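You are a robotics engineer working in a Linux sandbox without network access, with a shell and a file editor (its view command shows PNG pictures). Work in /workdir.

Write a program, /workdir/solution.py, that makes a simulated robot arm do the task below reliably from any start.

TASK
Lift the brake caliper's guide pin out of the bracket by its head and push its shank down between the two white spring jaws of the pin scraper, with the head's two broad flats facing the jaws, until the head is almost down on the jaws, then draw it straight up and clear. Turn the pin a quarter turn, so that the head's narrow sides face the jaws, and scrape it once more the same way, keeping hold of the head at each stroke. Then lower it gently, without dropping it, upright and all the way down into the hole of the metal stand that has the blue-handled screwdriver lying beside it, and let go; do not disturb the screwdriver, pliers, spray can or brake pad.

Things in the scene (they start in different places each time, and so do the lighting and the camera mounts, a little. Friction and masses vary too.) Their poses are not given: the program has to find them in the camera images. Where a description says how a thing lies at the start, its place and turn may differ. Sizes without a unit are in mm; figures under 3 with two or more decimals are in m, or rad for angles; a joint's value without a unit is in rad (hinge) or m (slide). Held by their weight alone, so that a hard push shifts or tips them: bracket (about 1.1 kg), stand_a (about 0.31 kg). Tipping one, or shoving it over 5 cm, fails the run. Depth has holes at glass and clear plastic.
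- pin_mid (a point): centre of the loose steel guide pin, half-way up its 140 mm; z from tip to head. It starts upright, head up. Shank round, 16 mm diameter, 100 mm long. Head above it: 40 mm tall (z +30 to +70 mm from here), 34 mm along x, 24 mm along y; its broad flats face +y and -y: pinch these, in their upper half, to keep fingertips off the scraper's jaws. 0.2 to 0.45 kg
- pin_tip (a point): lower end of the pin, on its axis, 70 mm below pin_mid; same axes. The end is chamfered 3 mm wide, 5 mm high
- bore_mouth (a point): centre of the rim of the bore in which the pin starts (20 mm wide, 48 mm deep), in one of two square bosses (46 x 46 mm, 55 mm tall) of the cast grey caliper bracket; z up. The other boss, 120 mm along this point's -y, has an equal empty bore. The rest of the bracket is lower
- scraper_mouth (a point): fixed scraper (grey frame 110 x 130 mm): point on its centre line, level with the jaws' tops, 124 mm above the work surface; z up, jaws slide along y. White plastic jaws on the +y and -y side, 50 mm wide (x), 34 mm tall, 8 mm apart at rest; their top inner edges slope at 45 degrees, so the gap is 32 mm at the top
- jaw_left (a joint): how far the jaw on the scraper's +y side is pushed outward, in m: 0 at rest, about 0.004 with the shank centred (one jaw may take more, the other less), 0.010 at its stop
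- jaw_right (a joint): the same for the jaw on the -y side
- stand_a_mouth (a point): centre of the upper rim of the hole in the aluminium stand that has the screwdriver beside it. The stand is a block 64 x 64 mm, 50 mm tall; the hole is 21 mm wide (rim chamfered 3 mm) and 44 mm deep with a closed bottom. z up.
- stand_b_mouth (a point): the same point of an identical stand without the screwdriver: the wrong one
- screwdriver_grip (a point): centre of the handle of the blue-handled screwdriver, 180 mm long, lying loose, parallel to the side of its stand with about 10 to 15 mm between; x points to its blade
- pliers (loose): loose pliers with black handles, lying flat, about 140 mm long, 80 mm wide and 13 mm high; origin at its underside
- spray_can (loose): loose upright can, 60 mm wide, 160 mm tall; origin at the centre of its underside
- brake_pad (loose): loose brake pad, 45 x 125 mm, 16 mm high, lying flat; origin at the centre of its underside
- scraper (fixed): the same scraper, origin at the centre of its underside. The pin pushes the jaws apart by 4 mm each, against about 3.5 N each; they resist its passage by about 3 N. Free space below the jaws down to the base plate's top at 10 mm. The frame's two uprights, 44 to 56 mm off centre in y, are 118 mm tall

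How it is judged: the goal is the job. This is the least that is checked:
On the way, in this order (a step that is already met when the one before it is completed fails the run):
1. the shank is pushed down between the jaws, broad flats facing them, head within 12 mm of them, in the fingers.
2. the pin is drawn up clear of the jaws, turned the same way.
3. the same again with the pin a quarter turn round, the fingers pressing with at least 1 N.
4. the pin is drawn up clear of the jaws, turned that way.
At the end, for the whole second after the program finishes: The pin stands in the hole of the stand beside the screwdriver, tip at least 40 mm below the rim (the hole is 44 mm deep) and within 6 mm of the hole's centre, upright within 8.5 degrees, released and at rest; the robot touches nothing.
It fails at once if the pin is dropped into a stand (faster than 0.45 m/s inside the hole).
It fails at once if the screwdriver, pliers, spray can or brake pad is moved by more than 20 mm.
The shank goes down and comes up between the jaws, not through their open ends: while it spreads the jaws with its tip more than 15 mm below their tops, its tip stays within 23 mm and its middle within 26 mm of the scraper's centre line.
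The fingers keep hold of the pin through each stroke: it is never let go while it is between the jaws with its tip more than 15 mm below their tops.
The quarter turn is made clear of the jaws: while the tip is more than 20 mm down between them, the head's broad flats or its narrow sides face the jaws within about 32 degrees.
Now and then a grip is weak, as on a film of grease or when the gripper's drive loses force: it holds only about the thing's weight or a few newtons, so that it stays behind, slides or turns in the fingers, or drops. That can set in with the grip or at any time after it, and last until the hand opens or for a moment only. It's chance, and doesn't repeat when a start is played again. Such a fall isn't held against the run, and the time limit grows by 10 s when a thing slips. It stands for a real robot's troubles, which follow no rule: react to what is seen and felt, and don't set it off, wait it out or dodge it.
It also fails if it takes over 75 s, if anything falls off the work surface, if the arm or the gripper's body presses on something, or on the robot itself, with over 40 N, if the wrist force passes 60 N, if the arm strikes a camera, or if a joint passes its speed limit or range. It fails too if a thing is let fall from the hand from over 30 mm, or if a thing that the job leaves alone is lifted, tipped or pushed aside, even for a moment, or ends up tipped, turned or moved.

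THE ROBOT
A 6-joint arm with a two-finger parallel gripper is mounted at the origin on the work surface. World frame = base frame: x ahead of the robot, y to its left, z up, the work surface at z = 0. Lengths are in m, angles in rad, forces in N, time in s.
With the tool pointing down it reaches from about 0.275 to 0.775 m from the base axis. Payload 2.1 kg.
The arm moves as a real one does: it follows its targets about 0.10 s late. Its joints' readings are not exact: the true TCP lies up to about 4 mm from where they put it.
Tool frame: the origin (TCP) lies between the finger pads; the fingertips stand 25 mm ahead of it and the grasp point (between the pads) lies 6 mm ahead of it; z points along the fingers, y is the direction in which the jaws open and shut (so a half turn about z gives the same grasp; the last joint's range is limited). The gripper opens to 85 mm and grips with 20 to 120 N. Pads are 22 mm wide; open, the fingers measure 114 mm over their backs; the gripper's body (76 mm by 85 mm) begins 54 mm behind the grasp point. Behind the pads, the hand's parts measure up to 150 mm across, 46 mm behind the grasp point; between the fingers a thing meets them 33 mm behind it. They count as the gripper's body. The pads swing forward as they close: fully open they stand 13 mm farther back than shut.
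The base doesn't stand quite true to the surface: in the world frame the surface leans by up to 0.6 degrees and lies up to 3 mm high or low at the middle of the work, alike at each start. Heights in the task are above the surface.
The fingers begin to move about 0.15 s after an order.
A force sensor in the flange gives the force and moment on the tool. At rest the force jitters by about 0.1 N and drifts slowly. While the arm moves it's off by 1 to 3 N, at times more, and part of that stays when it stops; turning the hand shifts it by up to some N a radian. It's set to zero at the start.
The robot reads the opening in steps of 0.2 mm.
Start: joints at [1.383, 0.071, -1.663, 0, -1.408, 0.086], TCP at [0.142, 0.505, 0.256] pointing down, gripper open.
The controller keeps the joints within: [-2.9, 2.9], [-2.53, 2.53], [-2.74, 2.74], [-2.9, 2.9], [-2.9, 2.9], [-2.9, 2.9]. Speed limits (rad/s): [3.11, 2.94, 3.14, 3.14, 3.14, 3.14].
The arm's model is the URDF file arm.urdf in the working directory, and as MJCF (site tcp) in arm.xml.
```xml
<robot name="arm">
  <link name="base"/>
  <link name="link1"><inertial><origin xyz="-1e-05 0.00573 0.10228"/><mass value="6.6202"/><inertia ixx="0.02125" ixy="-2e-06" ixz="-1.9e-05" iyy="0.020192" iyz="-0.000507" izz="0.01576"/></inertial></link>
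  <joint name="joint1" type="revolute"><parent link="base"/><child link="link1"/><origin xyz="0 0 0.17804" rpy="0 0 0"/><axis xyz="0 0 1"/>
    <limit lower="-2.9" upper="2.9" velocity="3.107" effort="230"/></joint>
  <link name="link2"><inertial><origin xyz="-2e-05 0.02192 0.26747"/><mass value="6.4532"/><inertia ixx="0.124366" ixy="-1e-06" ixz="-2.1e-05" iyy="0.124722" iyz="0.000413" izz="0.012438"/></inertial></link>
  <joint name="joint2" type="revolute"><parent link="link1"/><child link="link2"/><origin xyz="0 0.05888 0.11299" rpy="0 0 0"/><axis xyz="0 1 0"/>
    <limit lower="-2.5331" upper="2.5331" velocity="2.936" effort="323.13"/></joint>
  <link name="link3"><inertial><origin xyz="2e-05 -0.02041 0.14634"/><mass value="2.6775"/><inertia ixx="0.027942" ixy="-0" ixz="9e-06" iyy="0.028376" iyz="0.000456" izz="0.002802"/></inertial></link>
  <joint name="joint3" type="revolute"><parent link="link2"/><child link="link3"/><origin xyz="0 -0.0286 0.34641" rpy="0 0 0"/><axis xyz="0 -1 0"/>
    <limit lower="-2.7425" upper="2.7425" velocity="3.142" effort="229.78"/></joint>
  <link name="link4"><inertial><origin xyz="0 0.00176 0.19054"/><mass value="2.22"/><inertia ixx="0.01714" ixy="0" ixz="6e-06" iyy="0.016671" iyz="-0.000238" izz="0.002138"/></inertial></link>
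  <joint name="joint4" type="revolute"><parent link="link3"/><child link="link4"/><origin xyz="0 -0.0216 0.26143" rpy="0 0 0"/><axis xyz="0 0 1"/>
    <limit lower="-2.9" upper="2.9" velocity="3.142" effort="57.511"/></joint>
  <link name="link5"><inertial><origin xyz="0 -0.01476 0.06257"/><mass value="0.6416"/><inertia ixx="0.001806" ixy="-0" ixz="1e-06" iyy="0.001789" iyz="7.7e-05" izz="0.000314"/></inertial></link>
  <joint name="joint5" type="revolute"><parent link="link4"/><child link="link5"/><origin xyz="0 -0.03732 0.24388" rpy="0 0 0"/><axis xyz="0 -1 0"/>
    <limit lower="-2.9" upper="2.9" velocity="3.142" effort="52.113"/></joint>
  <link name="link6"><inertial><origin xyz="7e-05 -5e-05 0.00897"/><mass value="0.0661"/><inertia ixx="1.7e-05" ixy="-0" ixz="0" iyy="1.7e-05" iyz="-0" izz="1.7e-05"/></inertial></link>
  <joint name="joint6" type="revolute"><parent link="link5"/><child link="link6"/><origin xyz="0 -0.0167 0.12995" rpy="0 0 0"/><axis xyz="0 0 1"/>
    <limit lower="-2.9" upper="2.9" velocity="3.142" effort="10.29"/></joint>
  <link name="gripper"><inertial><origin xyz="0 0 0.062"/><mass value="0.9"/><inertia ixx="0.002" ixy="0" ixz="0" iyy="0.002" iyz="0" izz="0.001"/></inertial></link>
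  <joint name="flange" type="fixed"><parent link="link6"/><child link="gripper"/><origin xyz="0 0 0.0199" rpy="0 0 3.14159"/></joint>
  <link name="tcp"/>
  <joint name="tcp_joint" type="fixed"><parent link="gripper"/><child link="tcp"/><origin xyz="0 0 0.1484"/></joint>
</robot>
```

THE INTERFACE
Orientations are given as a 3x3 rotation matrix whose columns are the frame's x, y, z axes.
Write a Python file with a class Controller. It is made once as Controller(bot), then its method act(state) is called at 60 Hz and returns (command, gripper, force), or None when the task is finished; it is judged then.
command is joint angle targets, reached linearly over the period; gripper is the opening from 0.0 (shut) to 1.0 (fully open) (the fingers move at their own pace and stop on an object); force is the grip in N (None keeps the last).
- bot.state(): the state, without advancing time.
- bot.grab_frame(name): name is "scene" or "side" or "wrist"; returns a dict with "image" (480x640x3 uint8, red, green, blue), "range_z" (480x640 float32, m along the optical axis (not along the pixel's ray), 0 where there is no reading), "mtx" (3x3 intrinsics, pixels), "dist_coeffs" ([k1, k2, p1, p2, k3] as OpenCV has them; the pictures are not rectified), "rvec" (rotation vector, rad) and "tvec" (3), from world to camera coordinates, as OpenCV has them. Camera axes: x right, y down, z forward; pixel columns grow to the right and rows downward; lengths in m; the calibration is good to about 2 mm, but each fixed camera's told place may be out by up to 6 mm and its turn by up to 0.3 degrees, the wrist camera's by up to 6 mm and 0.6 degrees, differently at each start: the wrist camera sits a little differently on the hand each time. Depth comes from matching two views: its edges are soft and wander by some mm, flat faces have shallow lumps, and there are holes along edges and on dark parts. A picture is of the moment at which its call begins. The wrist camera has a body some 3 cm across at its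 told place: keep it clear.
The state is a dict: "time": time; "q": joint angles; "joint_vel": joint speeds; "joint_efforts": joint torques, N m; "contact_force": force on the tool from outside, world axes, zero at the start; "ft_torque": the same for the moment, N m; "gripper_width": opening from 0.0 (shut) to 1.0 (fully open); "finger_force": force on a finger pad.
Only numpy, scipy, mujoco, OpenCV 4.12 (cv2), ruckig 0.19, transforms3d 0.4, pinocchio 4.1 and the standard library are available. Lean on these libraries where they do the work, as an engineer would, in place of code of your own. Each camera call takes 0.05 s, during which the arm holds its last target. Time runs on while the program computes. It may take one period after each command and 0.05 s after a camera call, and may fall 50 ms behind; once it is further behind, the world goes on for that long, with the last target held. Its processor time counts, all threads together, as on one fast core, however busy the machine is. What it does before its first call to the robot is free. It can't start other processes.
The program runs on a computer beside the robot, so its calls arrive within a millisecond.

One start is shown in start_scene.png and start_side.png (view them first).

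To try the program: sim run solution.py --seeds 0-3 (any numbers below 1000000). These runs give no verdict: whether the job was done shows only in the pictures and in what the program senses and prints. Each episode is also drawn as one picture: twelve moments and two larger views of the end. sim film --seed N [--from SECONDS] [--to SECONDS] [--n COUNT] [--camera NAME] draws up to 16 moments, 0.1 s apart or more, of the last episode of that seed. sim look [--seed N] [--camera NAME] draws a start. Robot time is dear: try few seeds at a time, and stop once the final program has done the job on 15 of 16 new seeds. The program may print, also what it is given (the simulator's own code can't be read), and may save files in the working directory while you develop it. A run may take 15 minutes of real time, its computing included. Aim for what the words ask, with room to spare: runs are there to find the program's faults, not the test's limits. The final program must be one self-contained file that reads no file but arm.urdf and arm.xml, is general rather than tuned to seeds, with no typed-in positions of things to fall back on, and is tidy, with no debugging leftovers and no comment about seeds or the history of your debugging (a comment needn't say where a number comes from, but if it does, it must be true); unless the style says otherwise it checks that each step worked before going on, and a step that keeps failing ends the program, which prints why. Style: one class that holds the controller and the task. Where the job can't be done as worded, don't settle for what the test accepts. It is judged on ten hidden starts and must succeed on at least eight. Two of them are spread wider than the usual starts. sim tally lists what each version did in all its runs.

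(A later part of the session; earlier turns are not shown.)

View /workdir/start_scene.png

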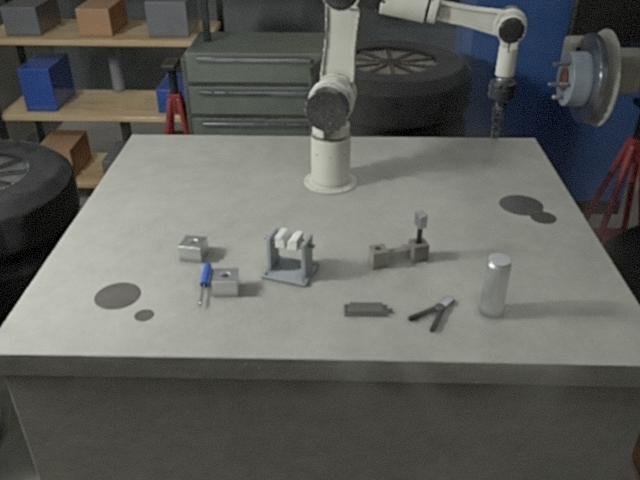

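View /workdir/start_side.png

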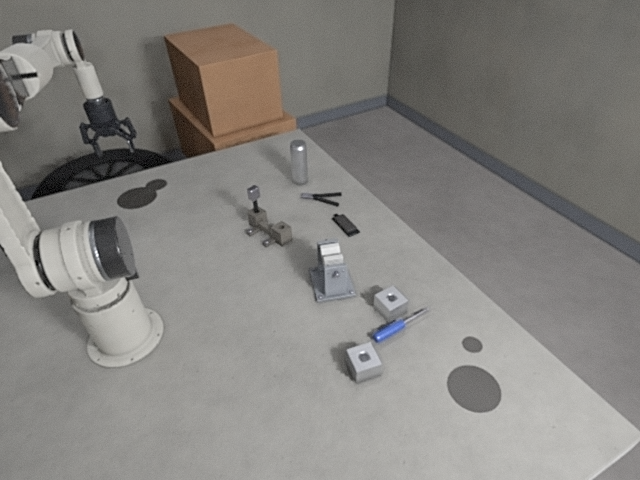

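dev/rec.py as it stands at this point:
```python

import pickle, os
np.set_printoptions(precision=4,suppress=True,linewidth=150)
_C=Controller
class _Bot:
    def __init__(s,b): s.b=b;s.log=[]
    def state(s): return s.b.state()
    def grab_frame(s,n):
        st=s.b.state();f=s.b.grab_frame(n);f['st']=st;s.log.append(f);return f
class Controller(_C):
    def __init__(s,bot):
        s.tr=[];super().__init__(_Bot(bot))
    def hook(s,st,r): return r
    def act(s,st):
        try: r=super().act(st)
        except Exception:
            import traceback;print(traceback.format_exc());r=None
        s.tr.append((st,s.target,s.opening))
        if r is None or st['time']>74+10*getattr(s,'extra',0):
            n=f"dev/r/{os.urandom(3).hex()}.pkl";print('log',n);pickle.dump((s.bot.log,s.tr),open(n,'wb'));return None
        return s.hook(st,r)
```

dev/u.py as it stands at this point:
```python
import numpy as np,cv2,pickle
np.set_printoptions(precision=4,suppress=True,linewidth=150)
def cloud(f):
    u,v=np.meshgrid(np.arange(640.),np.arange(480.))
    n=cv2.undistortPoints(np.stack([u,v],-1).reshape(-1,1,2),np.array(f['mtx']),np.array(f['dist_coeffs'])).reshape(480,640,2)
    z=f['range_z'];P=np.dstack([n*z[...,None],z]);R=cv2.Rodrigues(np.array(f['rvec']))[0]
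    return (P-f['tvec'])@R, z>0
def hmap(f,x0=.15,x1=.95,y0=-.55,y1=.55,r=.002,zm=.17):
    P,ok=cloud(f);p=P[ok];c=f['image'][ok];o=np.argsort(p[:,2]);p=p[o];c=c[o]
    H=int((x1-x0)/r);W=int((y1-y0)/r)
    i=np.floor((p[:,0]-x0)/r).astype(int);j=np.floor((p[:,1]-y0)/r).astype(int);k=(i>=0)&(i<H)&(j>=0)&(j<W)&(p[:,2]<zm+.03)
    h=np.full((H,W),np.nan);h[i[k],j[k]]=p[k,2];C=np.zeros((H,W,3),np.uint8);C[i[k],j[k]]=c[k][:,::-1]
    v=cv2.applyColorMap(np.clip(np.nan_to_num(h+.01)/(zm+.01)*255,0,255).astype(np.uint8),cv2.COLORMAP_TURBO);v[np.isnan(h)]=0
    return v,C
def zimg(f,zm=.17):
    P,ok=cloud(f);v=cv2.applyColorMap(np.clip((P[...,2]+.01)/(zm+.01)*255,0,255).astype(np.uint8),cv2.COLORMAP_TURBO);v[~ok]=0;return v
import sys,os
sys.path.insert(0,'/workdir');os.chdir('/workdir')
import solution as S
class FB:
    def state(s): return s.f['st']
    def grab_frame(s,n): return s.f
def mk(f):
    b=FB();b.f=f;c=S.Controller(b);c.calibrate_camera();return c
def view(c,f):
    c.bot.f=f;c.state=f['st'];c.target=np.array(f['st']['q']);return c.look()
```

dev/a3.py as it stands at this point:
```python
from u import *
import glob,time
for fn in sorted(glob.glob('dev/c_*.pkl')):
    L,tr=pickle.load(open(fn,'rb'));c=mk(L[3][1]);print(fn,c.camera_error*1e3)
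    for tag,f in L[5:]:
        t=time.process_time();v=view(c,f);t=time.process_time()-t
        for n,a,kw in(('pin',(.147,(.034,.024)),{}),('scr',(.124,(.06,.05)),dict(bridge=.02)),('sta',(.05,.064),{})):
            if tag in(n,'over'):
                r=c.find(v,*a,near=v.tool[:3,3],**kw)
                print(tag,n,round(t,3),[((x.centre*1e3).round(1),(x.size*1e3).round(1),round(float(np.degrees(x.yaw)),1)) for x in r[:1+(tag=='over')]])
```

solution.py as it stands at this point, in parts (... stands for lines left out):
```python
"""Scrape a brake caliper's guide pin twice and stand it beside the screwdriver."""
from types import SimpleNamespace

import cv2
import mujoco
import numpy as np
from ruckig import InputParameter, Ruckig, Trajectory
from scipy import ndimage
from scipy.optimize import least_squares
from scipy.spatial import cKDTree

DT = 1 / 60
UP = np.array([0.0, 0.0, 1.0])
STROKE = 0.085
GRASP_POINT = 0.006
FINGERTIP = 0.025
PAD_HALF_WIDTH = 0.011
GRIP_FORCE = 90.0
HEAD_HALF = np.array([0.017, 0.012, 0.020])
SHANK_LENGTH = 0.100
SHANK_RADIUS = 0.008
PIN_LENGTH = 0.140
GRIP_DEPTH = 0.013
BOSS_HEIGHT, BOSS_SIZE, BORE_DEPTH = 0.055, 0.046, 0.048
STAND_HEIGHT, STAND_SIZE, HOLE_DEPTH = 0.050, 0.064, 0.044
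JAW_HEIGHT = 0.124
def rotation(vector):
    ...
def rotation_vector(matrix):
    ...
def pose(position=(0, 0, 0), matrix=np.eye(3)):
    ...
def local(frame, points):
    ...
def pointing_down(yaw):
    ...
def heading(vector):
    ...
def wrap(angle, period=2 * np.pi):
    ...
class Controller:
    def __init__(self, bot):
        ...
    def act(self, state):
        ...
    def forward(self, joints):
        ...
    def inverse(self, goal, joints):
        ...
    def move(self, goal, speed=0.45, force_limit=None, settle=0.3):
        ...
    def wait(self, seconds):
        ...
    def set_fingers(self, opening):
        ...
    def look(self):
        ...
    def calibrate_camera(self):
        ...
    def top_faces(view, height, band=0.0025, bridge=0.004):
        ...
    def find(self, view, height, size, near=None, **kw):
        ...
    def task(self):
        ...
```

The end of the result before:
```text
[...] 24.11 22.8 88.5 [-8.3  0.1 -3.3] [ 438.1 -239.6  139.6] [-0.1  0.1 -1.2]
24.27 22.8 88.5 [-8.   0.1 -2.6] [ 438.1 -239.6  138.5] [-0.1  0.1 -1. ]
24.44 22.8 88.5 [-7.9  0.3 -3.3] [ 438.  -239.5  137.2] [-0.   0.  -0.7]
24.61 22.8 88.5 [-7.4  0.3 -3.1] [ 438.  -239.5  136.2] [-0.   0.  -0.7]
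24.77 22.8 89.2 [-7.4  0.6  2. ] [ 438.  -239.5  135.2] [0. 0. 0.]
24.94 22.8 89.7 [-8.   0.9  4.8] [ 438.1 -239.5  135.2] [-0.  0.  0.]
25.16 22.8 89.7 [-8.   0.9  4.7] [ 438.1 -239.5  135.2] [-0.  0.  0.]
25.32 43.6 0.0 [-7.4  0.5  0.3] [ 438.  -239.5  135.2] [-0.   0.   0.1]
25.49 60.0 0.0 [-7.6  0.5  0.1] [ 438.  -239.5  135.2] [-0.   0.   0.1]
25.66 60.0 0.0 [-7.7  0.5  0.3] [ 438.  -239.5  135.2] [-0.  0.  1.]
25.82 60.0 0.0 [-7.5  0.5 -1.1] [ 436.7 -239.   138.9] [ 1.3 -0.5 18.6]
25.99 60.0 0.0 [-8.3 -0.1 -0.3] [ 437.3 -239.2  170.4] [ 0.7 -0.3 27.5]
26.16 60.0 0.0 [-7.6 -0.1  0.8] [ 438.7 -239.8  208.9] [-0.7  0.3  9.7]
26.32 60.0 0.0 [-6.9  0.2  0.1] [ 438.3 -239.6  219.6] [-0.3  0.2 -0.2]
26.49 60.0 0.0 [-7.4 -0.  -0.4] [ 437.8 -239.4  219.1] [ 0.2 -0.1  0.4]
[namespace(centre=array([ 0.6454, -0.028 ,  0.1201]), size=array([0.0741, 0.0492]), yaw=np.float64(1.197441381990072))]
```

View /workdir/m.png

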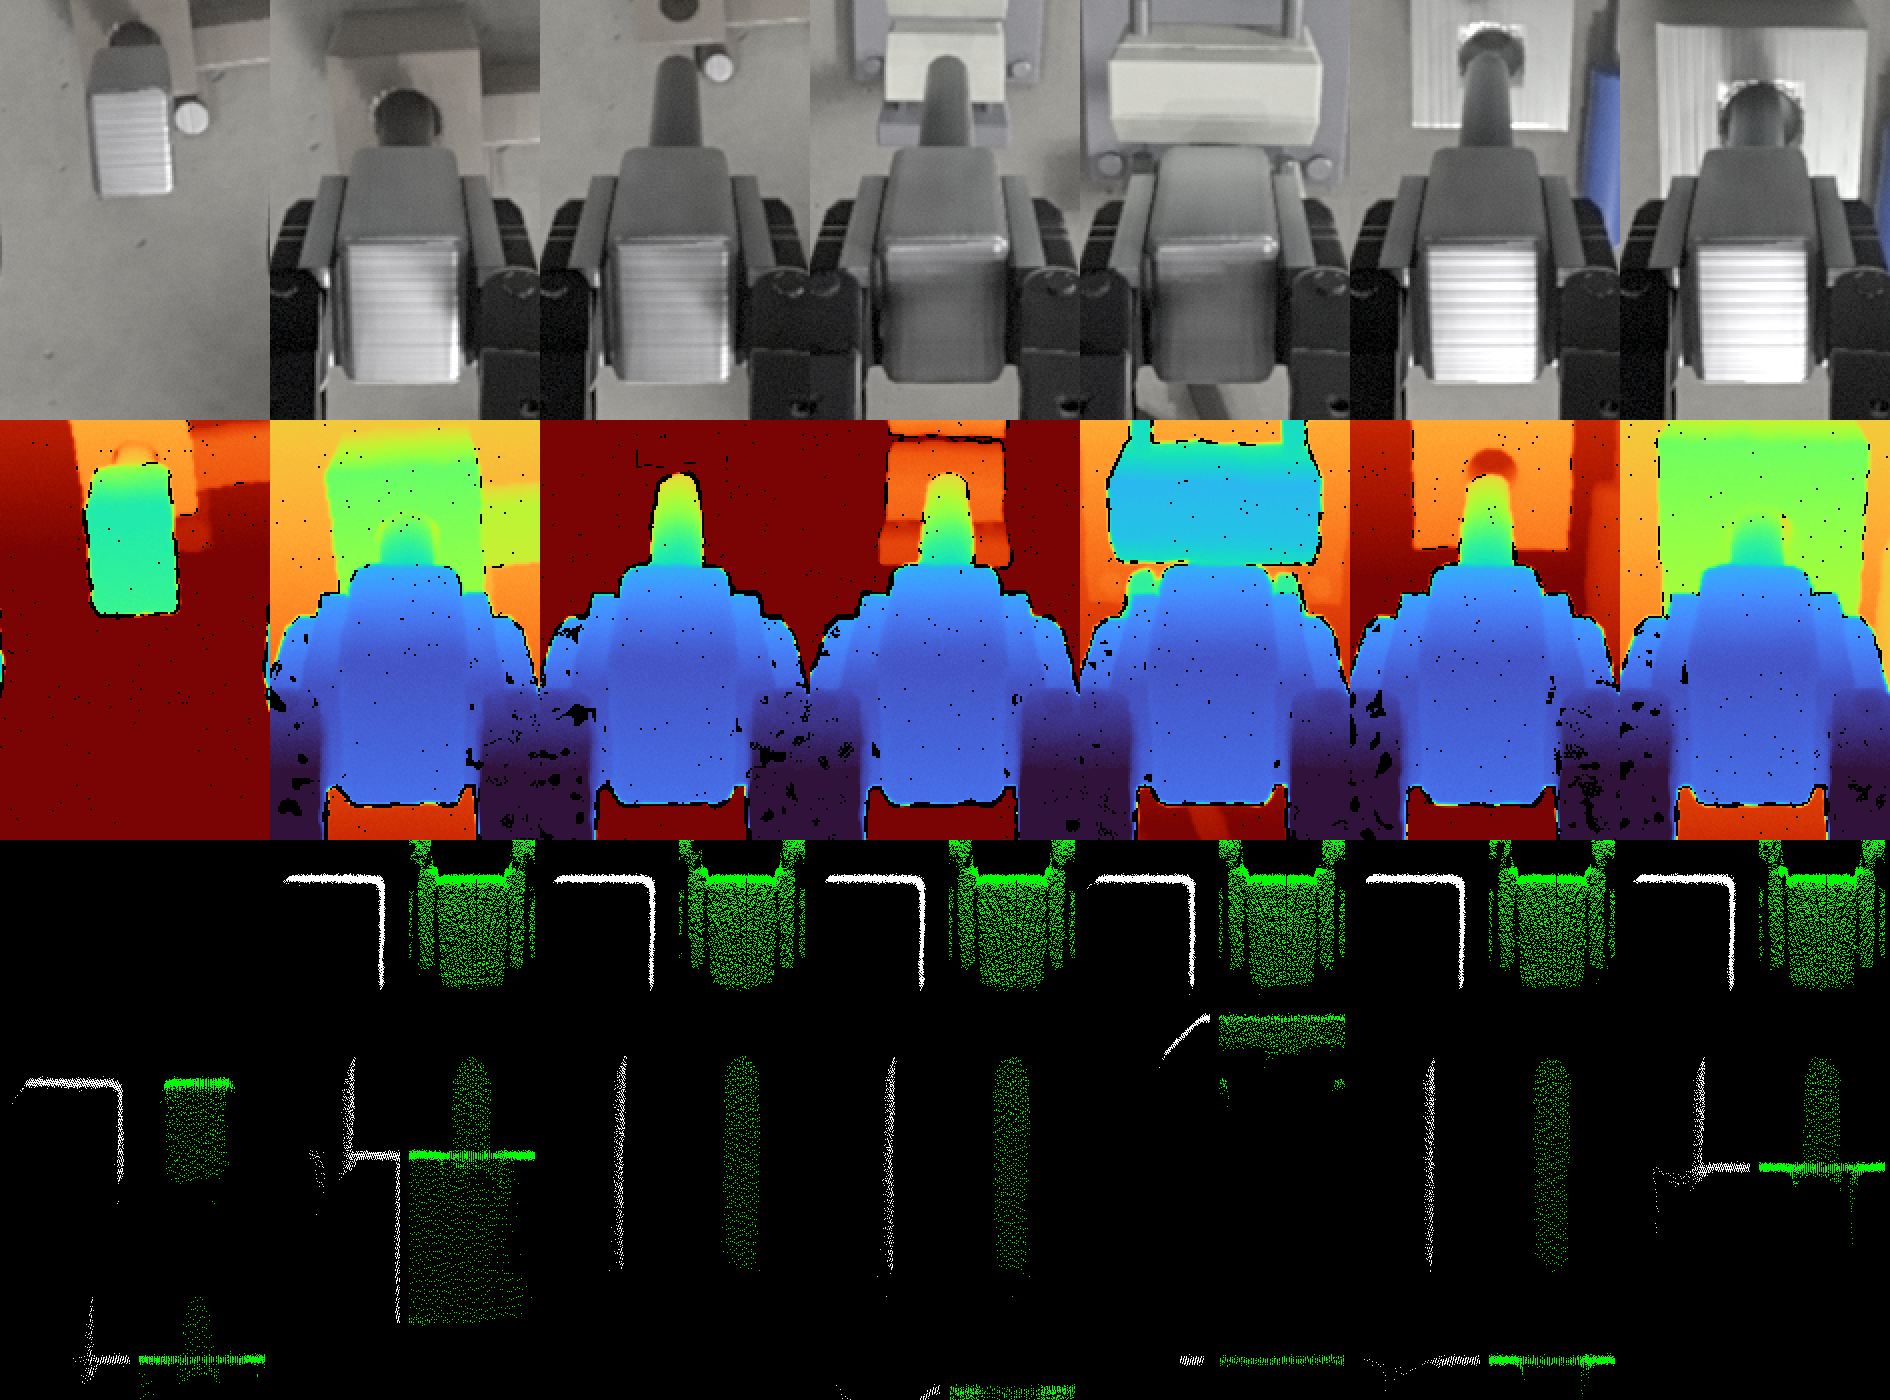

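```bash
cd /workdir; cat > solution.py <<'E'
"""Scrape a brake caliper's guide pin twice and stand it beside the screwdriver.

Everything is measured with the wrist camera, whose place on the hand is first
corrected against the shut finger pads. Shape models are fitted to the depth
points. The pin's pose in the fingers is measured anew around every step, so a
slip is seen: a pin that has shifted is set down in a hole and gripped again,
and one that has left the fingers is searched for and picked up.

Poses are 4x4 matrices and lengths are in m. The pin's frame lies at the top of
its head, with z towards the tip and y across the broad flats. The frames of
the scraper and of the holes lie at their mouths, with z up.
"""
from itertools import product
from types import SimpleNamespace

import cv2
import mujoco
import numpy as np
from numpy.linalg import inv, norm
from ruckig import InputParameter, Ruckig, Trajectory
from scipy import ndimage
from scipy.interpolate import CubicSpline
from scipy.optimize import least_squares
from scipy.spatial import cKDTree

DT = 1 / 60
X, Y, Z = np.eye(3)
CORNERS = np.array(list(product((-1, 1), repeat=3)))

# The hand.
FULL_OPENING = 0.085
GRASP_POINT = 0.006
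FINGERTIP = 0.025
PAD_HALF_WIDTH = 0.011

# The things.
HEAD_HALF = np.array([0.017, 0.012, 0.020])
HEAD_LENGTH = 0.040
PIN_LENGTH = 0.140
SHANK_RADIUS = 0.008
BOSS = dict(width=0.046, height=0.055, depth=0.048)
STAND = dict(width=0.064, height=0.050, depth=0.044)
JAW_HEIGHT = 0.124
SCREWDRIVER_OFFSET = 0.056  # from its stand's centre to its axis

# The way the job is done.
GRIP_FORCE = 90.0
GRIP_DEPTH = 0.014  # of the grasp point below the head's top
OPENING = 0.052
HEAD_GAP = 0.005  # between head and jaws at the bottom of a stroke
HOVER = 0.020  # of the tip above a mouth
MARGIN = 0.012  # kept from the scenery while travelling
MAX_SETBACKS = 6


def rotation(vector):
    return cv2.Rodrigues(np.asarray(vector, float))[0]


def pose(position=(0, 0, 0), turn=(0, 0, 0)):
    result = np.eye(4)
    result[:3, :3], result[:3, 3] = rotation(turn), position
    return result


def pointing_down(position, yaw):
    return pose(position, yaw * Z) @ pose(turn=np.pi * X)


def to_local(frame, points):
    return (points - frame[:3, 3]) @ frame[:3, :3]


def to_world(frame, points):
    return points @ frame[:3, :3].T + frame[:3, 3]


def difference(start, goal):
    """Shift and rotation vector that lead from one pose to another."""
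    return goal[:3, 3] - start[:3, 3], cv2.Rodrigues(goal[:3, :3] @ start[:3, :3].T)[0].ravel()


def line(start, goal):
    """Closely spaced poses on the straight way from one pose to another."""
    shift, turn = difference(start, goal)
    shares = np.linspace(0, 1, 3 + int(max(norm(shift) / 0.02, norm(turn) / 0.12)))
    return [pose(start[:3, 3] + s * shift, s * turn) @ pose(-start[:3, 3]) @ start for s in shares]


def heading(vector):
    return np.arctan2(vector[1], vector[0])


def main_axis(points):
    return np.linalg.eigh(np.cov(points.T))[1][:, -1]


def box_distance(points, centre, half):
    """Signed distance of points from a box."""
    excess = np.abs(points - centre) - half
    return norm(np.maximum(excess, 0), axis=-1) + np.minimum(excess.max(axis=-1), 0)


def pin_distance(points):
    rounding = 0.002
    head = box_distance(points, HEAD_LENGTH / 2 * Z, HEAD_HALF - rounding) - rounding
    beyond_ends = np.maximum(points[:, 2] - PIN_LENGTH, HEAD_LENGTH - points[:, 2])
    return np.minimum(head, np.maximum(norm(points[:, :2], axis=1) - SHANK_RADIUS, beyond_ends))


def scraper_distance(points):
    points = np.c_[points[:, 0], np.abs(points[:, 1]), points[:, 2]]
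    jaw = box_distance(points, (0, 0.017, -0.017), (0.025, 0.013, 0.017))
    slope = (points[:, 2] + 0.016 - points[:, 1]) / np.sqrt(2)
    upright = box_distance(points, (0, 0.050, -0.060), (0.030, 0.006, 0.054))
    return np.minimum(np.maximum(jaw, slope), upright)


class Controller:
    """Each step is a generator that yields once per control period."""

    def __init__(self, bot):
        cv2.setNumThreads(1)
        self.model = mujoco.MjModel.from_xml_path("arm.xml")
        self.data = mujoco.MjData(self.model)
        self.bot = bot
        self.state = bot.state()
        self.target = np.array(self.state["q"])
        self.opening = FULL_OPENING
        self.rays = None
        self.camera_error = np.zeros(3)  # told place less true place, in the tool frame
        self.camera_place = None  # in the tool frame
        self.surface = None  # z = surface . (x, y, 1)
        self.scenery = np.empty((0, 3))  # points on everything but the surface and the pin
        self.scraper = None
        self.stand = None
        self.bores = []
        self.pin = None  # where it was last seen
        self.grip = None  # the pin's pose in the tool frame while it is held
        self.steps = self.task()

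    def act(self, state):
        self.state = state
        try:
            next(self.steps)
        except StopIteration:
            return None
        except RuntimeError as reason:
            self.report(f"giving up: {reason}")
            return None
        return self.target, self.opening / FULL_OPENING, GRIP_FORCE

    def report(self, text):
        print(f"{self.state['time']:5.1f} s: {text}")

    # ------------------------------------------------------------------ the task
    # A step returns None if it worked, and otherwise what went wrong.

    def task(self):
        yield from self.calibrate_camera()
        yield from self.survey()
        strokes = setbacks = 0
        while True:
            if self.grip is None:
                yield from self.locate_pin()
                if strokes == 2 and self.is_seated(self.stand):
                    self.report("done: the pin is scraped twice and stands in its stand")
                    return
                trouble = yield from self.pick_up()
            elif strokes == 2:
                trouble = yield from self.set_down([self.stand])
            elif not self.is_held_squarely():
                self.report("the pin is askew or low in the fingers: setting it down to grip it anew")
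                trouble = yield from self.set_down([self.stand, *self.bores])
            else:
                trouble = yield from self.scrape(strokes * np.pi / 2)
                strokes += trouble is None
            if trouble:
                setbacks += 1
                if setbacks > MAX_SETBACKS:
                    raise RuntimeError(f"too many setbacks, the last being that {trouble}")
                self.report(trouble)

    def pick_up(self):
        """Grip the head and lift the pin clear of whatever it stands in or lies on."""
        standing = self.pin[2, 2] < -np.cos(np.radians(40))
        out = -self.pin[:3, 2] if standing else Z
        grasp = self.choose(self.grasps(standing), 0.04 * out, "grip the pin's head")
        self.opening = OPENING
        yield from self.travel(pose(0.04 * out) @ grasp, settle=0.1)
        if not (yield from self.move(grasp, 0.06, force_limit=10)):
            yield from self.move(pose(0.05 * out) @ grasp)
            return "the hand met something on its way to the pin"
        yield from self.set_fingers(0)
        if not 0.019 < self.finger_gap() < 0.038:
            yield from self.release(0.05 * out)
            return "the fingers did not close on the head"
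        self.grip = inv(self.tool()) @ self.pin
        self.check_grip()
        yield from self.move(pose(0.015 * out) @ grasp, 0.06)
        if not self.check_grip():
            if self.grip is not None:
                yield from self.move(grasp, 0.015, force_limit=4)
            yield from self.release(0.05 * out)
            return "the pin slipped as it was lifted"
        tip = to_world(self.pin, PIN_LENGTH * Z)
        around = self.scenery[norm(self.scenery[:, :2] - tip[:2], axis=1) < 0.04]
        rise = around[:, 2].max(initial=tip[2]) - tip[2] + HOVER
        yield from self.move(pose(rise * out / out[2]) @ self.commanded(), 0.15)
        self.check_grip()
        return "the pin fell from the fingers" if self.grip is None else None

    def scrape(self, turn):
        """One stroke down and up between the jaws, with the pin turned so far from the scraper."""
        def tool_for(gap, yaw):
            pin = self.scraper @ pointing_down((gap + HEAD_LENGTH) * Z, yaw)
            return pin @ inv(self.grip)

        high = PIN_LENGTH - HEAD_LENGTH + HOVER
        options = [(tool_for(HEAD_GAP, yaw), 0, yaw) for yaw in (turn, turn + np.pi)]
        yaw = self.choose(options, (high - HEAD_GAP) * Z, "reach the scraper")
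        yield from self.travel(tool_for(high, yaw))
        view = self.look()
        if not self.check_grip(view):
            return "the pin slipped on the way to the scraper"
        self.scraper = self.fit(view.points, self.scraper, scraper_distance, level=True)
        top = tool_for(high, yaw)
        yield from self.move(top, settle=0.1)
        pushed = yield from self.move(tool_for(HEAD_GAP, yaw), 0.07, force_limit=16)
        self.check_grip()
        gap = to_local(self.scraper, to_world(self.pin, HEAD_LENGTH * Z))[2]
        yield from self.move(top, 0.09)
        self.check_grip()
        if self.grip is None:
            return "the pin slipped out of the fingers during the stroke"
        if not pushed or gap > 0.009:
            return f"the stroke ended with the head {gap * 1000:.0f} mm above the jaws"
        self.report(f"stroke made, down to {gap * 1000:.1f} mm above the jaws")
        return None

    def set_down(self, holes):
        """Lower the pin to the bottom of the handiest of these holes and let go."""
        def tool_for(tip_height, hole, yaw):
            pin = hole.mouth @ pointing_down((tip_height + PIN_LENGTH) * Z, yaw)
            return pin @ inv(self.grip)

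        options = [(tool_for(-hole.depth, hole, yaw), 0, (hole, yaw))
                   for hole, yaw in product(holes, np.radians(range(0, 360, 30)))]
        hole, yaw = self.choose(options, 0.07 * Z, "set the pin down")
        yield from self.travel(tool_for(HOVER, hole, yaw))
        view = self.look()
        if not self.check_grip(view):
            return "the pin slipped on the way to the hole"
        self.refine_hole(view, hole)
        above = tool_for(HOVER, hole, yaw)
        yield from self.move(tool_for(0.007, hole, yaw), 0.06, settle=0.2)
        if ((yield from self.move(tool_for(-0.008, hole, yaw), 0.02, force_limit=6, settle=0))
                and (yield from self.move(tool_for(0.004 - hole.depth, hole, yaw), 0.04, force_limit=7))):
            yield from self.move(tool_for(-0.003 - hole.depth, hole, yaw), 0.005, force_limit=3)
        self.check_grip()
        if self.grip is None or not self.is_seated(hole):
            yield from self.move(above, 0.08)
            self.check_grip()
            return "the pin slipped or stuck on its way into the hole"
        yield from self.release(0.07 * Z)
        return None

    def release(self, retreat):
        self.grip = None
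        yield from self.set_fingers(OPENING)
        yield from self.move(pose(retreat) @ self.commanded(), 0.2)

    def is_seated(self, hole):
        tip = to_local(hole.mouth, to_world(self.pin, PIN_LENGTH * Z))
        upright = self.pin[2, 2] < -np.cos(np.radians(8.5))
        return upright and norm(tip[:2]) < 0.006 and tip[2] < 0.002 - hole.depth

    def is_held_squarely(self):
        """Whether the pads are on the upper half of the broad flats, with the pin along the fingers."""
        x, _, depth = to_local(self.grip, GRASP_POINT * Z)
        in_line = self.grip[2, 2] > np.cos(np.radians(6)) and abs(self.grip[1, 1]) > 0.9
        return in_line and abs(x) < 0.008 and GRIP_DEPTH - 0.006 < depth < HEAD_LENGTH / 2

    # ------------------------------------------------------------------ planning

    def grasps(self, standing):
        """Options for choose(): a standing pin is gripped end-on, a fallen one at a slant."""
        if standing:
            tools = [self.pin @ pose((GRIP_DEPTH - GRASP_POINT) * Z, roll * Z) for roll in (0, np.pi)]
            return [(tool, 0, tool) for tool in tools]
        options = []
        slants = np.radians([30, 45, 60, 75, 90, -30, -45, -60, -75, -90])
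        for roll, slant in product(np.radians(range(0, 360, 90)), slants):
            tool = self.pin @ pose(HEAD_LENGTH / 2 * Z, roll * Z) @ pose(turn=-slant * Y) @ pose(-GRASP_POINT * Z)
            lowest = min(self.lowest_corner(tool, *finger) for finger in self.hand_boxes()[:2])
            lift = max(0.003 - lowest, 0)
            if tool[2, 2] < -0.6 and lift < 0.016:
                tool = pose(lift * Z) @ tool
                shank_hidden = slant < 0
                options.append((tool, 3 * abs(slant) + shank_hidden, tool))
        return options

    def choose(self, options, approach, purpose):
        """The result of the best (tool pose, cost, result) that can be reached from this offset."""
        rated = []
        for tool, cost, result in options:
            path = self.joint_path(line(self.commanded(), pose(approach) @ tool) + [tool])
            if path is None:
                continue
            room = min(self.clearance(pose(s * approach) @ tool, self.hand_boxes()) for s in (0, 0.5, 1, 2))
            if room > 0:
                effort = np.abs(np.diff(path, axis=0)).sum(axis=0) @ (2, 2, 2, 0.5, 0.5, 0.5)
                strain = 0.2 * path[-1, 5] ** 2
                rated.append((cost + effort + strain + 200 * max(0.02 - room, 0), result))
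        if not rated:
            raise RuntimeError(f"there is no free way to {purpose}")
        return min(rated, key=lambda option: option[0])[1]

    def hand_boxes(self):
        """(centre, half size) of two fingers, linkage, body and wrist, and camera, in the tool frame."""
        fingers = [((0, side * (OPENING / 2 + 0.007), 0.005), (0.011, 0.008, 0.020)) for side in (-1, 1)]
        return fingers + [((0, 0, -0.050), (0.020, 0.068, 0.036)),
                          ((0, 0, -0.190), (0.043, 0.043, 0.142)),
                          (self.camera_place, (0.022, 0.022, 0.022))]

    def lowest_corner(self, frame, centre, half):
        corners = to_world(frame, centre + CORNERS * half)
        return np.min(corners[:, 2] - corners[:, :2] @ self.surface[:2] - self.surface[2])

    def clearance(self, frame, boxes):
        """Distance of boxes, given in this frame, from the scenery and the surface."""
        points = to_local(frame, self.scenery)
        return min(min(box_distance(points, *box).min(), self.lowest_corner(frame, *box)) for box in boxes)

    def is_free(self, tool):
        pin_box = (PIN_LENGTH / 2 * Z, (*HEAD_HALF[:2], PIN_LENGTH / 2))
        if self.grip is not None and self.clearance(tool @ self.grip, [pin_box]) < MARGIN:
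            return False
        return self.clearance(tool, self.hand_boxes()) >= MARGIN

    # ------------------------------------------------------------------ motion

    def forward(self, joints):
        self.data.qpos[:] = joints
        mujoco.mj_kinematics(self.model, self.data)
        tool = pose(self.data.site("tcp").xpos)
        tool[:3, :3] = self.data.site("tcp").xmat.reshape(3, 3)
        return tool

    def tool(self):
        return self.forward(self.state["q"])

    def commanded(self):
        return self.forward(self.target)

    def finger_gap(self):
        return self.state["gripper_width"] * FULL_OPENING

    def joint_path(self, tools):
        """Joint angles that follow these poses from the present target, or None if there are none."""
        jacobian = np.zeros((6, 6))
        joints, path = self.target, []
        for tool in tools:
            before = joints
            for _ in range(20):
                error = np.concatenate(difference(self.forward(joints), tool))
                if np.abs(error).max() < 2e-5:
                    break
                mujoco.mj_comPos(self.model, self.data)
                mujoco.mj_jacSite(self.model, self.data, jacobian[:3], jacobian[3:], self.model.site("tcp").id)
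                joints = joints + np.linalg.solve(jacobian.T @ jacobian + 1e-5 * np.eye(6), jacobian.T @ error)
            else:
                return None
            if np.any(np.abs(joints) > self.model.jnt_range[:, 1] - 0.05) or np.abs(joints - before).max() > 0.7:
                return None
            path.append(joints)
        return np.array(path)

    def travel(self, goal, settle=0.3):
        """Go to a pose, rising first as far as it takes to pass over the scenery."""
        start = self.commanded()
        for level in min(start[2, 3], goal[2, 3]) + np.arange(0, 0.35, 0.015):
            first, last = (pose(max(level - end[2, 3], 0) * Z) @ end for end in (start, goal))
            if all(map(self.is_free, line(first, last))):
                yield from self.move(first, 0.3, settle=0)
                yield from self.move(last, settle=0)
                yield from self.move(goal, 0.3, settle=settle)
                return
        raise RuntimeError("there is no free way over the things on the bench")

    def move(self, goal, speed=0.45, force_limit=None, settle=0.3):
        """Move in a straight line, and return whether the goal was reached.

        With a force limit, the move stops if the force changes by more or the pin is lost.
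        """
        start = self.commanded()
        length, angle = map(norm, difference(start, goal))
        targets = [self.target]
        if max(length, angle) > 1e-4:
            path = self.joint_path(line(start, goal))
            if path is None:
                raise RuntimeError(f"the arm cannot reach {goal[:3, 3].round(3)}")
            joint_rate = np.abs(np.diff(path, axis=0)).max() * (len(path) - 1)
            limits, profile = InputParameter(1), Trajectory(1)
            limits.current_position, limits.target_position = [0.0], [1.0]
            limits.max_velocity = [1 / max(length / speed, joint_rate / 1.8)]
            limits.max_acceleration = [1 / max(length / 1.2, joint_rate / 5)]
            limits.max_jerk = [8 * limits.max_acceleration[0]]
            Ruckig(1).calculate(limits, profile)
            times = np.append(np.arange(DT, profile.duration, DT), profile.duration)
            spline = CubicSpline(np.linspace(0, 1, len(path)), path)
            targets = list(spline([profile.at_time(t)[0][0] for t in times]))
        tare = np.array(self.state["contact_force"])
        for target in targets + targets[-1:] * round(settle / DT):
            self.target = target
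            yield
            lost = self.grip is not None and self.finger_gap() < 0.019
            if force_limit and (lost or norm(self.state["contact_force"] - tare) > force_limit):
                self.target = np.array(self.state["q"])
                yield from self.wait(0.25)
                return False
        return True

    def wait(self, seconds):
        for _ in range(round(seconds / DT)):
            yield

    def set_fingers(self, opening):
        """Order an opening and wait until the fingers have stopped."""
        self.opening = opening
        yield from self.wait(0.25)
        for _ in range(15):
            before = self.finger_gap()
            yield from self.wait(0.12)
            if abs(self.finger_gap() - before) < 0.0003:
                return

    # ------------------------------------------------------------------ perception

    def look(self):
        """Take a wrist picture; its points are those above the surface that are not on the hand."""
        self.state = self.bot.state()
        tool = self.tool()
        frame = self.bot.grab_frame("wrist")
        depth, lens = frame["range_z"], (np.array(frame["mtx"]), np.array(frame["dist_coeffs"]))
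        if self.rays is None:
            pixels = np.indices(depth.shape, np.float32)[::-1].reshape(2, -1).T
            flat = cv2.undistortPoints(pixels[:, None].copy(), *lens)
            self.rays = np.dstack([flat.reshape(*depth.shape, 2), np.ones_like(depth)])
        filled = np.where(depth > 0, depth, cv2.medianBlur(depth, 5))
        valid = cv2.morphologyEx(filled, cv2.MORPH_GRADIENT, np.ones((3, 3))) < 0.04 * depth
        camera = pose(-tool[:3, :3] @ self.camera_error) @ inv(pose(np.ravel(frame["tvec"]), frame["rvec"]))
        points = to_world(camera, self.rays[valid] * depth[valid, None])
        colour = frame["image"][valid]

        sample = points[::40]
        design, surface = np.c_[sample[:, :2], np.ones(len(sample))], np.zeros(3)
        for band in (0.025, 0.006, 0.003, 0.002):
            near = np.abs(sample[:, 2] - design @ surface) < band
            surface = np.linalg.lstsq(design[near], sample[near, 2], rcond=None)[0]
        height = points[:, 2] - points[:, :2] @ surface[:2] - surface[2]

        above = np.flatnonzero(height > 0.005)
        from_tool = to_local(tool, points[above])
        x, y, z = from_tool.T
        hand = (z < FINGERTIP + 0.004) & (np.abs(x) < 0.05) & (np.abs(y) < 0.09)
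        hand &= (np.abs(y) > self.finger_gap() / 2 - 0.001) | (z < -0.029)
        keep = above[~hand]
        return SimpleNamespace(
            tool=tool, camera=camera, lens=lens, depth=filled, surface=surface, from_tool=from_tool,
            points=points[keep], height=height[keep], colour=colour[keep] / (np.median(colour[::40], axis=0) + 1),
            area=(depth[valid][keep] / lens[0][0, 0]) ** 2)

    def calibrate_camera(self):
        """Find how far the wrist camera is from its told place, from where it sees the shut pads."""
        yield from self.set_fingers(0)
        view = self.look()
        points = view.from_tool[box_distance(view.from_tool, 0.02 * Z, (0.025, 0.025, 0.018)) < 0]
        if len(points) < 100:
            raise RuntimeError("the wrist camera does not show the fingers")
        side = np.median(points[np.abs(points[:, 1] - np.median(points[:, 1])) < 0.006, 0])
        pads = points[np.abs(points[:, 0] - side) < 0.0012]
        soft_edge = 0.003
        tip = np.percentile(pads[:, 2], 99) + soft_edge
        self.camera_error = np.array([side - PAD_HALF_WIDTH, pads[:, 1].mean(), tip - FINGERTIP])
        self.camera_place = to_local(view.tool, view.camera[:3, 3]) - self.camera_error

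    @staticmethod
    def overviews():
        """Tool poses high over the bench: straight ahead, to the left and to the right."""
        ahead = pose((0.42, 0, 0.52), -0.35 * Y) @ pose(turn=np.pi * X)
        return [pose(turn=bearing * Z) @ ahead for bearing in (0, 0.55, -0.55)]

    def survey(self):
        """Find the pin, the scraper, the right stand and the bores, and note the obstacles."""
        self.opening = FULL_OPENING
        for overview in self.overviews():
            yield from self.move(overview, 0.6)
            view = self.look()
            self.surface = view.surface
            self.scenery = np.vstack([self.scenery, view.points[self.on_bench(view)]])
            if self.pin is None:
                self.find_bracket(view)
            if self.scraper is None:
                self.find_scraper(view)
            if self.stand is None:
                self.find_stand(view)
            missing = [name for name in ("pin", "scraper", "stand") if getattr(self, name) is None]
            if not missing:
                break
        else:
            raise RuntimeError(f"could not find the {' or the '.join(missing)}")
        from_pin = to_local(self.pin, self.scenery)
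        on_pin = (pin_distance(from_pin) < 0.025) & (from_pin[:, 2] < PIN_LENGTH - BOSS["depth"] - 0.004)
        points = self.scenery[~on_pin]
        _, first, count = np.unique(np.floor(points / 0.005), axis=0, return_index=True, return_counts=True)
        self.scenery = points[first[count > 1]]

    @staticmethod
    def on_bench(view):
        distance = norm(view.points[:, :2], axis=1)
        return (view.height < 0.2) & (distance > 0.18) & (distance < 1.0)

    @staticmethod
    def groups(points, bridge, thinnest):
        """Split points into groups as seen from above, bridging gaps and dropping thin traces."""
        def disc(diameter):
            return cv2.getStructuringElement(cv2.MORPH_ELLIPSE, (round(diameter / cell) | 1,) * 2)

        if not len(points):
            return []
        cell = 0.002
        cells = tuple(((points[:, :2] - points[:, :2].min(axis=0)) / cell).astype(int).T)
        grid = np.zeros([c.max() + 1 for c in cells], np.uint8)
        grid[cells] = 1
        grid = cv2.morphologyEx(grid, cv2.MORPH_CLOSE, np.ones((3, 3)))
        grid = cv2.morphologyEx(grid, cv2.MORPH_OPEN, disc(thinnest), borderValue=0)
        labels, count = ndimage.label(cv2.dilate(grid, disc(bridge)))
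        labels = (labels * cv2.dilate(grid, disc(thinnest)))[cells]
        members = (points[labels == label] for label in range(1, count + 1))
        return sorted((group for group in members if len(group) >= 40), key=len, reverse=True)

    def top_faces(self, view, height, size, slack=0.010, bridge=0.010):
        """Poses of level rectangles of about this height and size, with x along the longer side."""
        faces = []
        for points in self.groups(view.points[np.abs(view.height - height) < 0.0025], bridge, 0.010):
            centre, sides, degrees = cv2.minAreaRect((points[:, :2] * 1000).astype(np.float32))
            if np.abs(np.sort(sides)[::-1] / 1000 - size).max() < slack:
                yaw = np.radians(degrees + 90 * (sides[1] > sides[0]))
                faces.append(pose(np.append(np.array(centre) / 1000, np.median(points[:, 2])), yaw * Z))
        return faces

    def find_bracket(self, view):
        exposed = PIN_LENGTH - BOSS["depth"]
        for face in self.top_faces(view, BOSS["height"] + exposed, 2 * HEAD_HALF[:2], slack=0.012):
            around = view.points[norm(view.points[:, :2] - face[:2, 3], axis=1) < 0.03]
            if np.percentile(around[:, 2], 98) < face[2, 3] + 0.005:
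                self.pin = face @ pose(turn=np.pi * X)
                for boss in self.top_faces(view, BOSS["height"], BOSS["width"]):
                    across = face[:3, 3] - exposed * Z - boss[:3, 3]
                    if abs(norm(across) - 0.120) < 0.012:
                        self.bores = [SimpleNamespace(mouth=pose(place, heading(across) * Z), **BOSS)
                                      for place in (boss[:3, 3], boss[:3, 3] + across)]
                return

    def find_scraper(self, view):
        for face in self.top_faces(view, JAW_HEIGHT, (0.060, 0.050), slack=0.014, bridge=0.042):
            top = view.points[(norm(view.points - face[:3, 3], axis=1) < 0.07) & (view.height > 0.105)]
            guess = pose(face[:3, 3], heading(main_axis(top)) * Z)
            self.scraper = self.fit(view.points, guess, scraper_distance, level=True)
            return

    def find_stand(self, view):
        """Take the stand along whose side the blue-handled screwdriver lies."""
        red, green, blue = view.colour.T
        is_blue = (blue > 1.5 * red) & (blue > 1.2 * green) & (blue > 0.3) & (view.height < 0.04)
        handles = self.groups(view.points[is_blue & self.on_bench(view)], 0.018, 0.006)
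        if not handles:
            return
        handle = pose(handles[0].mean(axis=0), heading(main_axis(handles[0])) * Z)
        x, y, _ = to_local(handle, view.points[view.height < 0.025]).T
        blade_side = np.sign(np.sum(x[(np.abs(y) < 0.008) & (np.abs(x) > 0.06) & (np.abs(x) < 0.12)]))
        best = 0.06
        for face in self.top_faces(view, STAND["height"], STAND["width"]):
            relative = inv(handle) @ face
            along, across = relative[:2, 3]
            skew = abs(np.sin(2 * heading(relative[:3, 0])))
            misfit = 2 * abs(abs(across) - SCREWDRIVER_OFFSET) + 0.5 * abs(along - 0.04 * blade_side) + 0.03 * skew
            if misfit < best:
                best, self.stand = misfit, SimpleNamespace(mouth=face, **STAND)

    def refine_hole(self, view, hole):
        """Measure a hole from close by, as the centre of its block."""
        for face in self.top_faces(view, hole.height, hole.width, slack=0.006):
            shift = face[:3, 3] - hole.mouth[:3, 3]
            if norm(shift) < 0.04:
                hole.mouth = pose(shift) @ hole.mouth
        half = np.array([hole.width, hole.width, hole.height]) / 2
        outside_hole = norm(view.points[:, :2] - hole.mouth[:2, 3], axis=1) > 0.016
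        hole.mouth = self.fit(view.points[outside_hole], hole.mouth,
                              lambda points: box_distance(points, -half * Z, half), level=True)

    @staticmethod
    def fit(points, guess, distance, level=False):
        """Refine the pose of a shape so that the points near it lie on it; a level one only turns about z."""
        def moved(step):
            return guess @ pose(step[:3], 20 * (step[3] * Z if level else step[3:]))

        def residuals(step):
            return np.concatenate([distance(to_local(moved(step), near)), 0.05 * step])

        points = points[norm(points - guess[:3, 3], axis=1) < 0.16]
        for reach, scale in ((0.010, 0.002), (0.003, 0.0007)):
            near = points[np.abs(distance(to_local(guess, points))) < reach]
            near = near[::1 + len(near) // (2500 if level else 900)]
            solution = least_squares(residuals, np.zeros(4 if level else 6), loss="cauchy", f_scale=scale,
                                     x_scale=0.003, ftol=1e-4, max_nfev=25)
            guess = moved(solution.x)
        return guess

    def fit_pin(self, view, guesses):
        """The fitted pin pose that explains most of the picture, or None if none is borne out."""
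        best, best_area = None, 4e-4
        for guess in guesses:
            pin = self.fit(view.points, guess, pin_distance)
            axis = to_local(view.camera, to_world(pin, np.outer(np.linspace(0.005, PIN_LENGTH - 0.008, 20), Z)))
            pixels = cv2.projectPoints(axis, np.zeros(3), np.zeros(3), *view.lens)[0][:, 0]
            seen = ndimage.map_coordinates(view.depth, pixels.T[::-1], order=0)
            if np.sum(seen > axis[:, 2] + 0.004) > 2:
                continue  # the camera sees through the place where this pin would be
            on_pin = np.abs(pin_distance(to_local(pin, view.points))) < 0.0015
            area = view.area[on_pin][self.is_new(view.points[on_pin])].sum()
            if area > best_area:
                best, best_area = pin, area
        return best

    def is_new(self, points):
        """Which of these points are not on the scenery."""
        return np.isinf(cKDTree(self.scenery).query(points, distance_upper_bound=0.007)[0])

    def check_grip(self, view=None):
        """Measure the pin's pose in the fingers, and return whether it is still where it was."""
        if self.grip is None or self.finger_gap() < 0.012:
            self.grip = None
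            return False
        view = view or self.look()
        expected = view.tool @ self.grip
        pin = self.fit_pin(view, [expected])
        steady = pin is not None and np.all(norm(difference(expected, pin), axis=1) < (0.003, 0.05))
        if not steady:
            slips = product((-0.012, 0, 0.012, 0.024), (-0.7, -0.3, 0, 0.3, 0.7))
            pin = self.fit_pin(view, [view.tool @ pose(slide * Z, turn * Y) @ self.grip for slide, turn in slips])
        if pin is not None:
            self.pin, self.grip = pin, inv(view.tool) @ pin
        elif self.bot.state()["gripper_width"] * FULL_OPENING < 0.019:
            self.grip = None
        else:
            raise RuntimeError("the fingers hold something, but the camera shows no pin in them")
        return steady

    def search_pin(self, view):
        """Find the pin, standing or lying, among the points that are not on the scenery."""
        points = view.points[self.on_bench(view)]
        guesses = []
        for group in self.groups(points[self.is_new(points)], 0.022, 0.006)[:3]:
            top = group[group[:, 2] > np.percentile(group[:, 2], 98) - 0.006].mean(axis=0)
            if top[2] > 0.1:
                guesses += [pointing_down(top, yaw) for yaw in np.radians([0, 45, 90, 135])]
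            for axis in np.outer((1, -1), main_axis(group)):
                middle = group.mean(axis=0)
                end = middle + np.percentile((group - middle) @ axis, 1) * axis - 0.009 * Z
                lying = pose(end, heading(axis) * Z) @ pose(turn=np.arccos(axis[2]) * Y)
                guesses += [lying, lying @ pose(turn=np.pi / 2 * Z)]
        return self.fit_pin(view, guesses)

    def inspect_pin(self):
        """Look closely at where the pin is thought to be, and return whether it is there."""
        place = self.pin[:3, 3]
        place = np.append(place[:2], max(place[2] + 0.062, 0.19))
        if norm(self.commanded()[:3, 3] - place) > 0.02:
            tools = [pointing_down(place, heading(self.pin[:3, 0]) + turn) for turn in (0, np.pi)]
            yield from self.travel(self.choose([(tool, 0, tool) for tool in tools], 0 * Z, "look at the pin"))
        view = self.look()
        pin = self.fit_pin(view, [self.pin, self.pin @ pose(turn=np.pi / 2 * Z)])
        if pin is None:
            pin = self.search_pin(view)
        if pin is not None:
            self.pin = pin
        return pin is not None

    def locate_pin(self):
        """Measure the free pin's pose, searching the bench for it if it has left the fingers unasked."""
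        lost, self.opening = self.opening == 0, OPENING
        if not lost and (yield from self.inspect_pin()):
            return
        yield from self.move(pose(0.03 * Z) @ self.commanded())
        for overview in [self.commanded(), *self.overviews()]:
            yield from self.travel(overview)
            pin = self.search_pin(self.look())
            if pin is not None:
                self.pin = pin
                if (yield from self.inspect_pin()):
                    return
        raise RuntimeError("the pin is nowhere to be seen")
E
cat > dev/rec.py <<'E'

import pickle, os
np.set_printoptions(precision=1,suppress=True,linewidth=150)
_C=Controller
class _Bot:
    def __init__(s,b): s.b=b;s.log=[]
    def state(s): return s.b.state()
    def grab_frame(s,n):
        st=s.b.state();f=s.b.grab_frame(n);f['st']=st;s.log.append(f);return f
class Controller(_C):
    def __init__(s,bot):
        s.tr=[];s.last=None;super().__init__(_Bot(bot))
    def hook(s,st,r): return r
    def check_grip(s,view=None):
        r=super().check_grip(view)
        g=s.grip
        if g is None: s.report('  grip none');s.last=None
        else:
            v=np.r_[g[:3,3],to_world(g,.14*Z)]*1e3
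            if not r or s.last is None or abs(v-s.last).max()>1: s.report(f'  grip {r} top/tip {v} w {s.finger_gap()*1e3:.1f} F {s.state["finger_force"]:.0f}');s.last=v
        return r
    def inspect_pin(s):
        r=yield from super().inspect_pin()
        s.report(f'  pin {r} {s.pin[:3,3]*1e3} tilt {np.degrees(np.arccos(-s.pin[2,2])):.1f} tip-stand {to_local(s.stand.mouth,to_world(s.pin,.14*Z))*1e3}');return r
    def move(s,goal,speed=.45,force_limit=None,settle=.3):
        f=np.array(s.state['contact_force']);n=len(s.tr);r=yield from super().move(goal,speed,force_limit,settle)
        if force_limit and (force_limit in(16,3) or not r): s.report(f'  guard {force_limit} {r} dF {s.state["contact_force"]-f} max {max(norm(t[0]["contact_force"]-f) for t in s.tr[n:]):.1f} left {(s.tool()-goal)[2,3]*1e3:.1f}')
        return r
    def act(s,st):
        try: r=super().act(st)
        except Exception:
            import traceback;print(traceback.format_exc());r=None
        s.tr.append((st,s.target,s.opening))
        if r is None or st['time']>74:
            n=f"dev/r/{os.urandom(3).hex()}.pkl";print('log',n);pickle.dump((s.bot.log,s.tr),open(n,'wb'));return None
        return s.hook(st,r)
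E
python3 - <<'E'
s=open('dev/u.py').read().replace("c.calibrate_camera();","list(c.calibrate_camera());");open('dev/u.py','w').write(s)
E
cat > dev/a3.py <<'E'
from u import *
import glob,time
d=lambda T:((T[:3,3]*1e3).round(1),round(float(np.degrees(S.heading(T[:3,0]))),1),np.degrees(T[:2,2]).round(1))
for fn in sorted(glob.glob('dev/c_*.pkl')):
    L,tr=pickle.load(open(fn,'rb'));c=mk(L[3][1]);print(fn,c.camera_error*1e3)
    c.bot.f=L[5][1];list(c.survey());print(d(c.pin),d(c.scraper),d(c.stand.mouth),len(c.bores),len(c.scenery))
    t=time.time();print('search',d(c.search_pin(view(c,L[5][1]))),time.time()-t)
    for tag,f in L[6:]:
        v=view(c,f);t=time.time()
        if tag=='pin': r=c.fit_pin(v,[c.pin])
        if tag=='scr': r=c.fit(v.points,c.scraper,S.scraper_distance,True)
        if tag=='sta': c.refine_hole(v,c.stand);r=c.stand.mouth
        print(tag,*d(r),round(time.time()-t,3))
E
python3 dev/a3.py
```

```text
dev/c_494_370.pkl [ 1.6493  0.5862 -4.0773]
(array([495.6, 376. , 143.7]), 169.4, array([0., 0.])) (array([653.3,  49.7, 119.8]), -89.7, array([0., 0.])) (array([ 544.1, -312.6,   45.4]), 100.5, array([0., 0.])) 2 3454
search (array([498.2, 377.8, 143.7]), -12.3, array([-1.3,  0.9])) 0.1439497470855713
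pin [497.  376.1 142.7] 168.4 [1.9 0.1] 0.016
pin [496.6 376.2 142.7] 169.3 [ 0.7 -0.1] 0.02
pin [498.  376.4 142.7] 169.5 [0.2 1. ] 0.021
scr [642.6  48.2 118.6] -88.5 [0. 0.] 0.028
scr [642.6  48.7 118.6] -89.3 [0. 0.] 0.04
scr [650.4  49.9 118.7] -89.5 [0. 0.] 0.05
sta [ 540.3 -313.7   45.5] 101.1 [0. 0.] 0.018
sta [ 540.1 -312.9   45.6] 101.1 [0. 0.] 0.034
sta [ 538.3 -315.2   45.5] 100.8 [0. 0.] 0.04
dev/c_523_261.pkl [2.011  0.1821 2.8726]
(array([531.2, 263.4, 141.4]), 132.3, array([0., 0.])) (array([700.1,   6.4, 118.1]), 90.1, array([0., 0.])) (array([ 434.2, -222.8,   46.5]), 86.1, array([0., 0.])) 2 3259
search (array([532.1, 266.9, 141.4]), -51.6, array([-0.8, -0.7])) 0.16207194328308105
pin [532.  265.7 141.8] 130.5 [3.  0.7] 0.021
pin [532.5 265.7 142. ] 129.7 [ 0.4 -0.3] 0.03
pin [532.7 265.1 142. ] 131.2 [1.5 1.6] 0.019
scr [691.3   5.  117.6] 90.4 [0. 0.] 0.029
scr [688.6   4.9 117.6] 90.4 [0. 0.] 0.056
scr [699.2   8.3 117.8] 91.9 [0. 0.] 0.021
sta [ 428.4 -224.7   45.7] 88.1 [0. 0.] 0.014
sta [ 428.3 -224.3   45.8] 87.8 [0. 0.] 0.019
sta [ 428.3 -223.6   45.9] 87.7 [0. 0.] 0.014
dev/c_524_235.pkl [-1.2149 -3.4527 -2.6128]
(array([527.6, 242.4, 142.2]), 176.6, array([0., 0.])) (array([694.4,  16. , 119. ]), 92.5, array([0., 0.])) (array([ 438.2, -239.8,   46.6]), 89.9, array([0., 0.])) 2 3521
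search (array([530.5, 243.5, 142.3]), -1.8, array([-1.3, -0.3])) 0.14209389686584473
pin [528.2 241.8 142.3] 177.5 [ 1.6 -0.7] 0.021
pin [528.1 241.8 142.4] 177.7 [ 0.6 -1.1] 0.029
pin [529.1 242.2 142.3] 177.9 [0.6 1.3] 0.023
scr [682.7  15.6 118. ] 92.8 [0. 0.] 0.035
scr [682.4  15.5 118. ] 91.8 [0. 0.] 0.046
scr [690.6  19.3 117.9] 95.0 [0. 0.] 0.032
sta [ 434.  -240.8   46. ] 89.9 [0. 0.] 0.011
sta [ 433.4 -240.2   46.2] 89.4 [0. 0.] 0.011
sta [ 432.6 -241.3   46.2] 89.3 [0. 0.] 0.028
dev/c_534_256.pkl [-3.5386  1.2702 -0.4871]
(array([539.5, 254.8, 140.8]), 133.8, array([0., 0.])) (array([493. , -73.4, 119.3]), -104.4, array([0., 0.])) (array([ 582.6, -323.9,   46.7]), 92.7, array([0., 0.])) 2 3131
search (array([539.2, 257.7, 140.9]), 132.5, array([ 0.1, -0.8])) 0.15364933013916016
pin [536.2 258.7 142.1] 136.7 [ 4.1 -1. ] 0.022
pin [536.1 259.  142.3] 137.4 [ 1.  -1.9] 0.024
pin [536.4 258.7 142.4] 138.2 [1.1 0.4] 0.028
scr [481.1 -70.7 119.1] -106.1 [0. 0.] 0.058
scr [480.7 -70.3 119.3] -105.5 [0. 0.] 0.062
scr [492.8 -71.6 119.4] -105.5 [0. 0.] 0.021
sta [ 580.8 -323.1   44.6] 92.7 [0. 0.] 0.01
sta [ 580.4 -322.2   44.9] 92.9 [0. 0.] 0.012
sta [ 579.  -321.1   44.9] 92.7 [0. 0.] 0.028
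dev/c_536_245.pkl [-2.0805  2.147  -3.9286]
(array([539.7, 253.5, 143.9]), 161.9, array([0., 0.])) (array([652.1, -32.4, 119.5]), -113.3, array([0., 0.])) (array([ 548.7, -145.6,   45.4]), 82.3, array([0., 0.])) 2 3193
search (array([542.8, 255.1, 143.8]), -15.0, array([-1.6, -0.6])) 0.1541762351989746
pin [542.3 253.  142. ] 161.2 [1.5 2. ] 0.021
pin [542.2 252.3 141.9] 162.2 [0.6 2.3] 0.023
pin [539.8 253.3 142. ] 162.2 [-1.2  1. ] 0.03
scr [642.4 -30.6 118.4] -111.9 [0. 0.] 0.039
scr [640.5 -29.5 118.5] -113.1 [0. 0.] 0.065
scr [651.1 -34.7 118.6] -113.2 [0. 0.] 0.022
sta [ 545.2 -147.4   45.1] 82.5 [0. 0.] 0.015
sta [ 544.8 -150.1   45.1] 82.5 [0. 0.] 0.017
sta [ 542.  -150.9   45.1] 82.6 [0. 0.] 0.027
```

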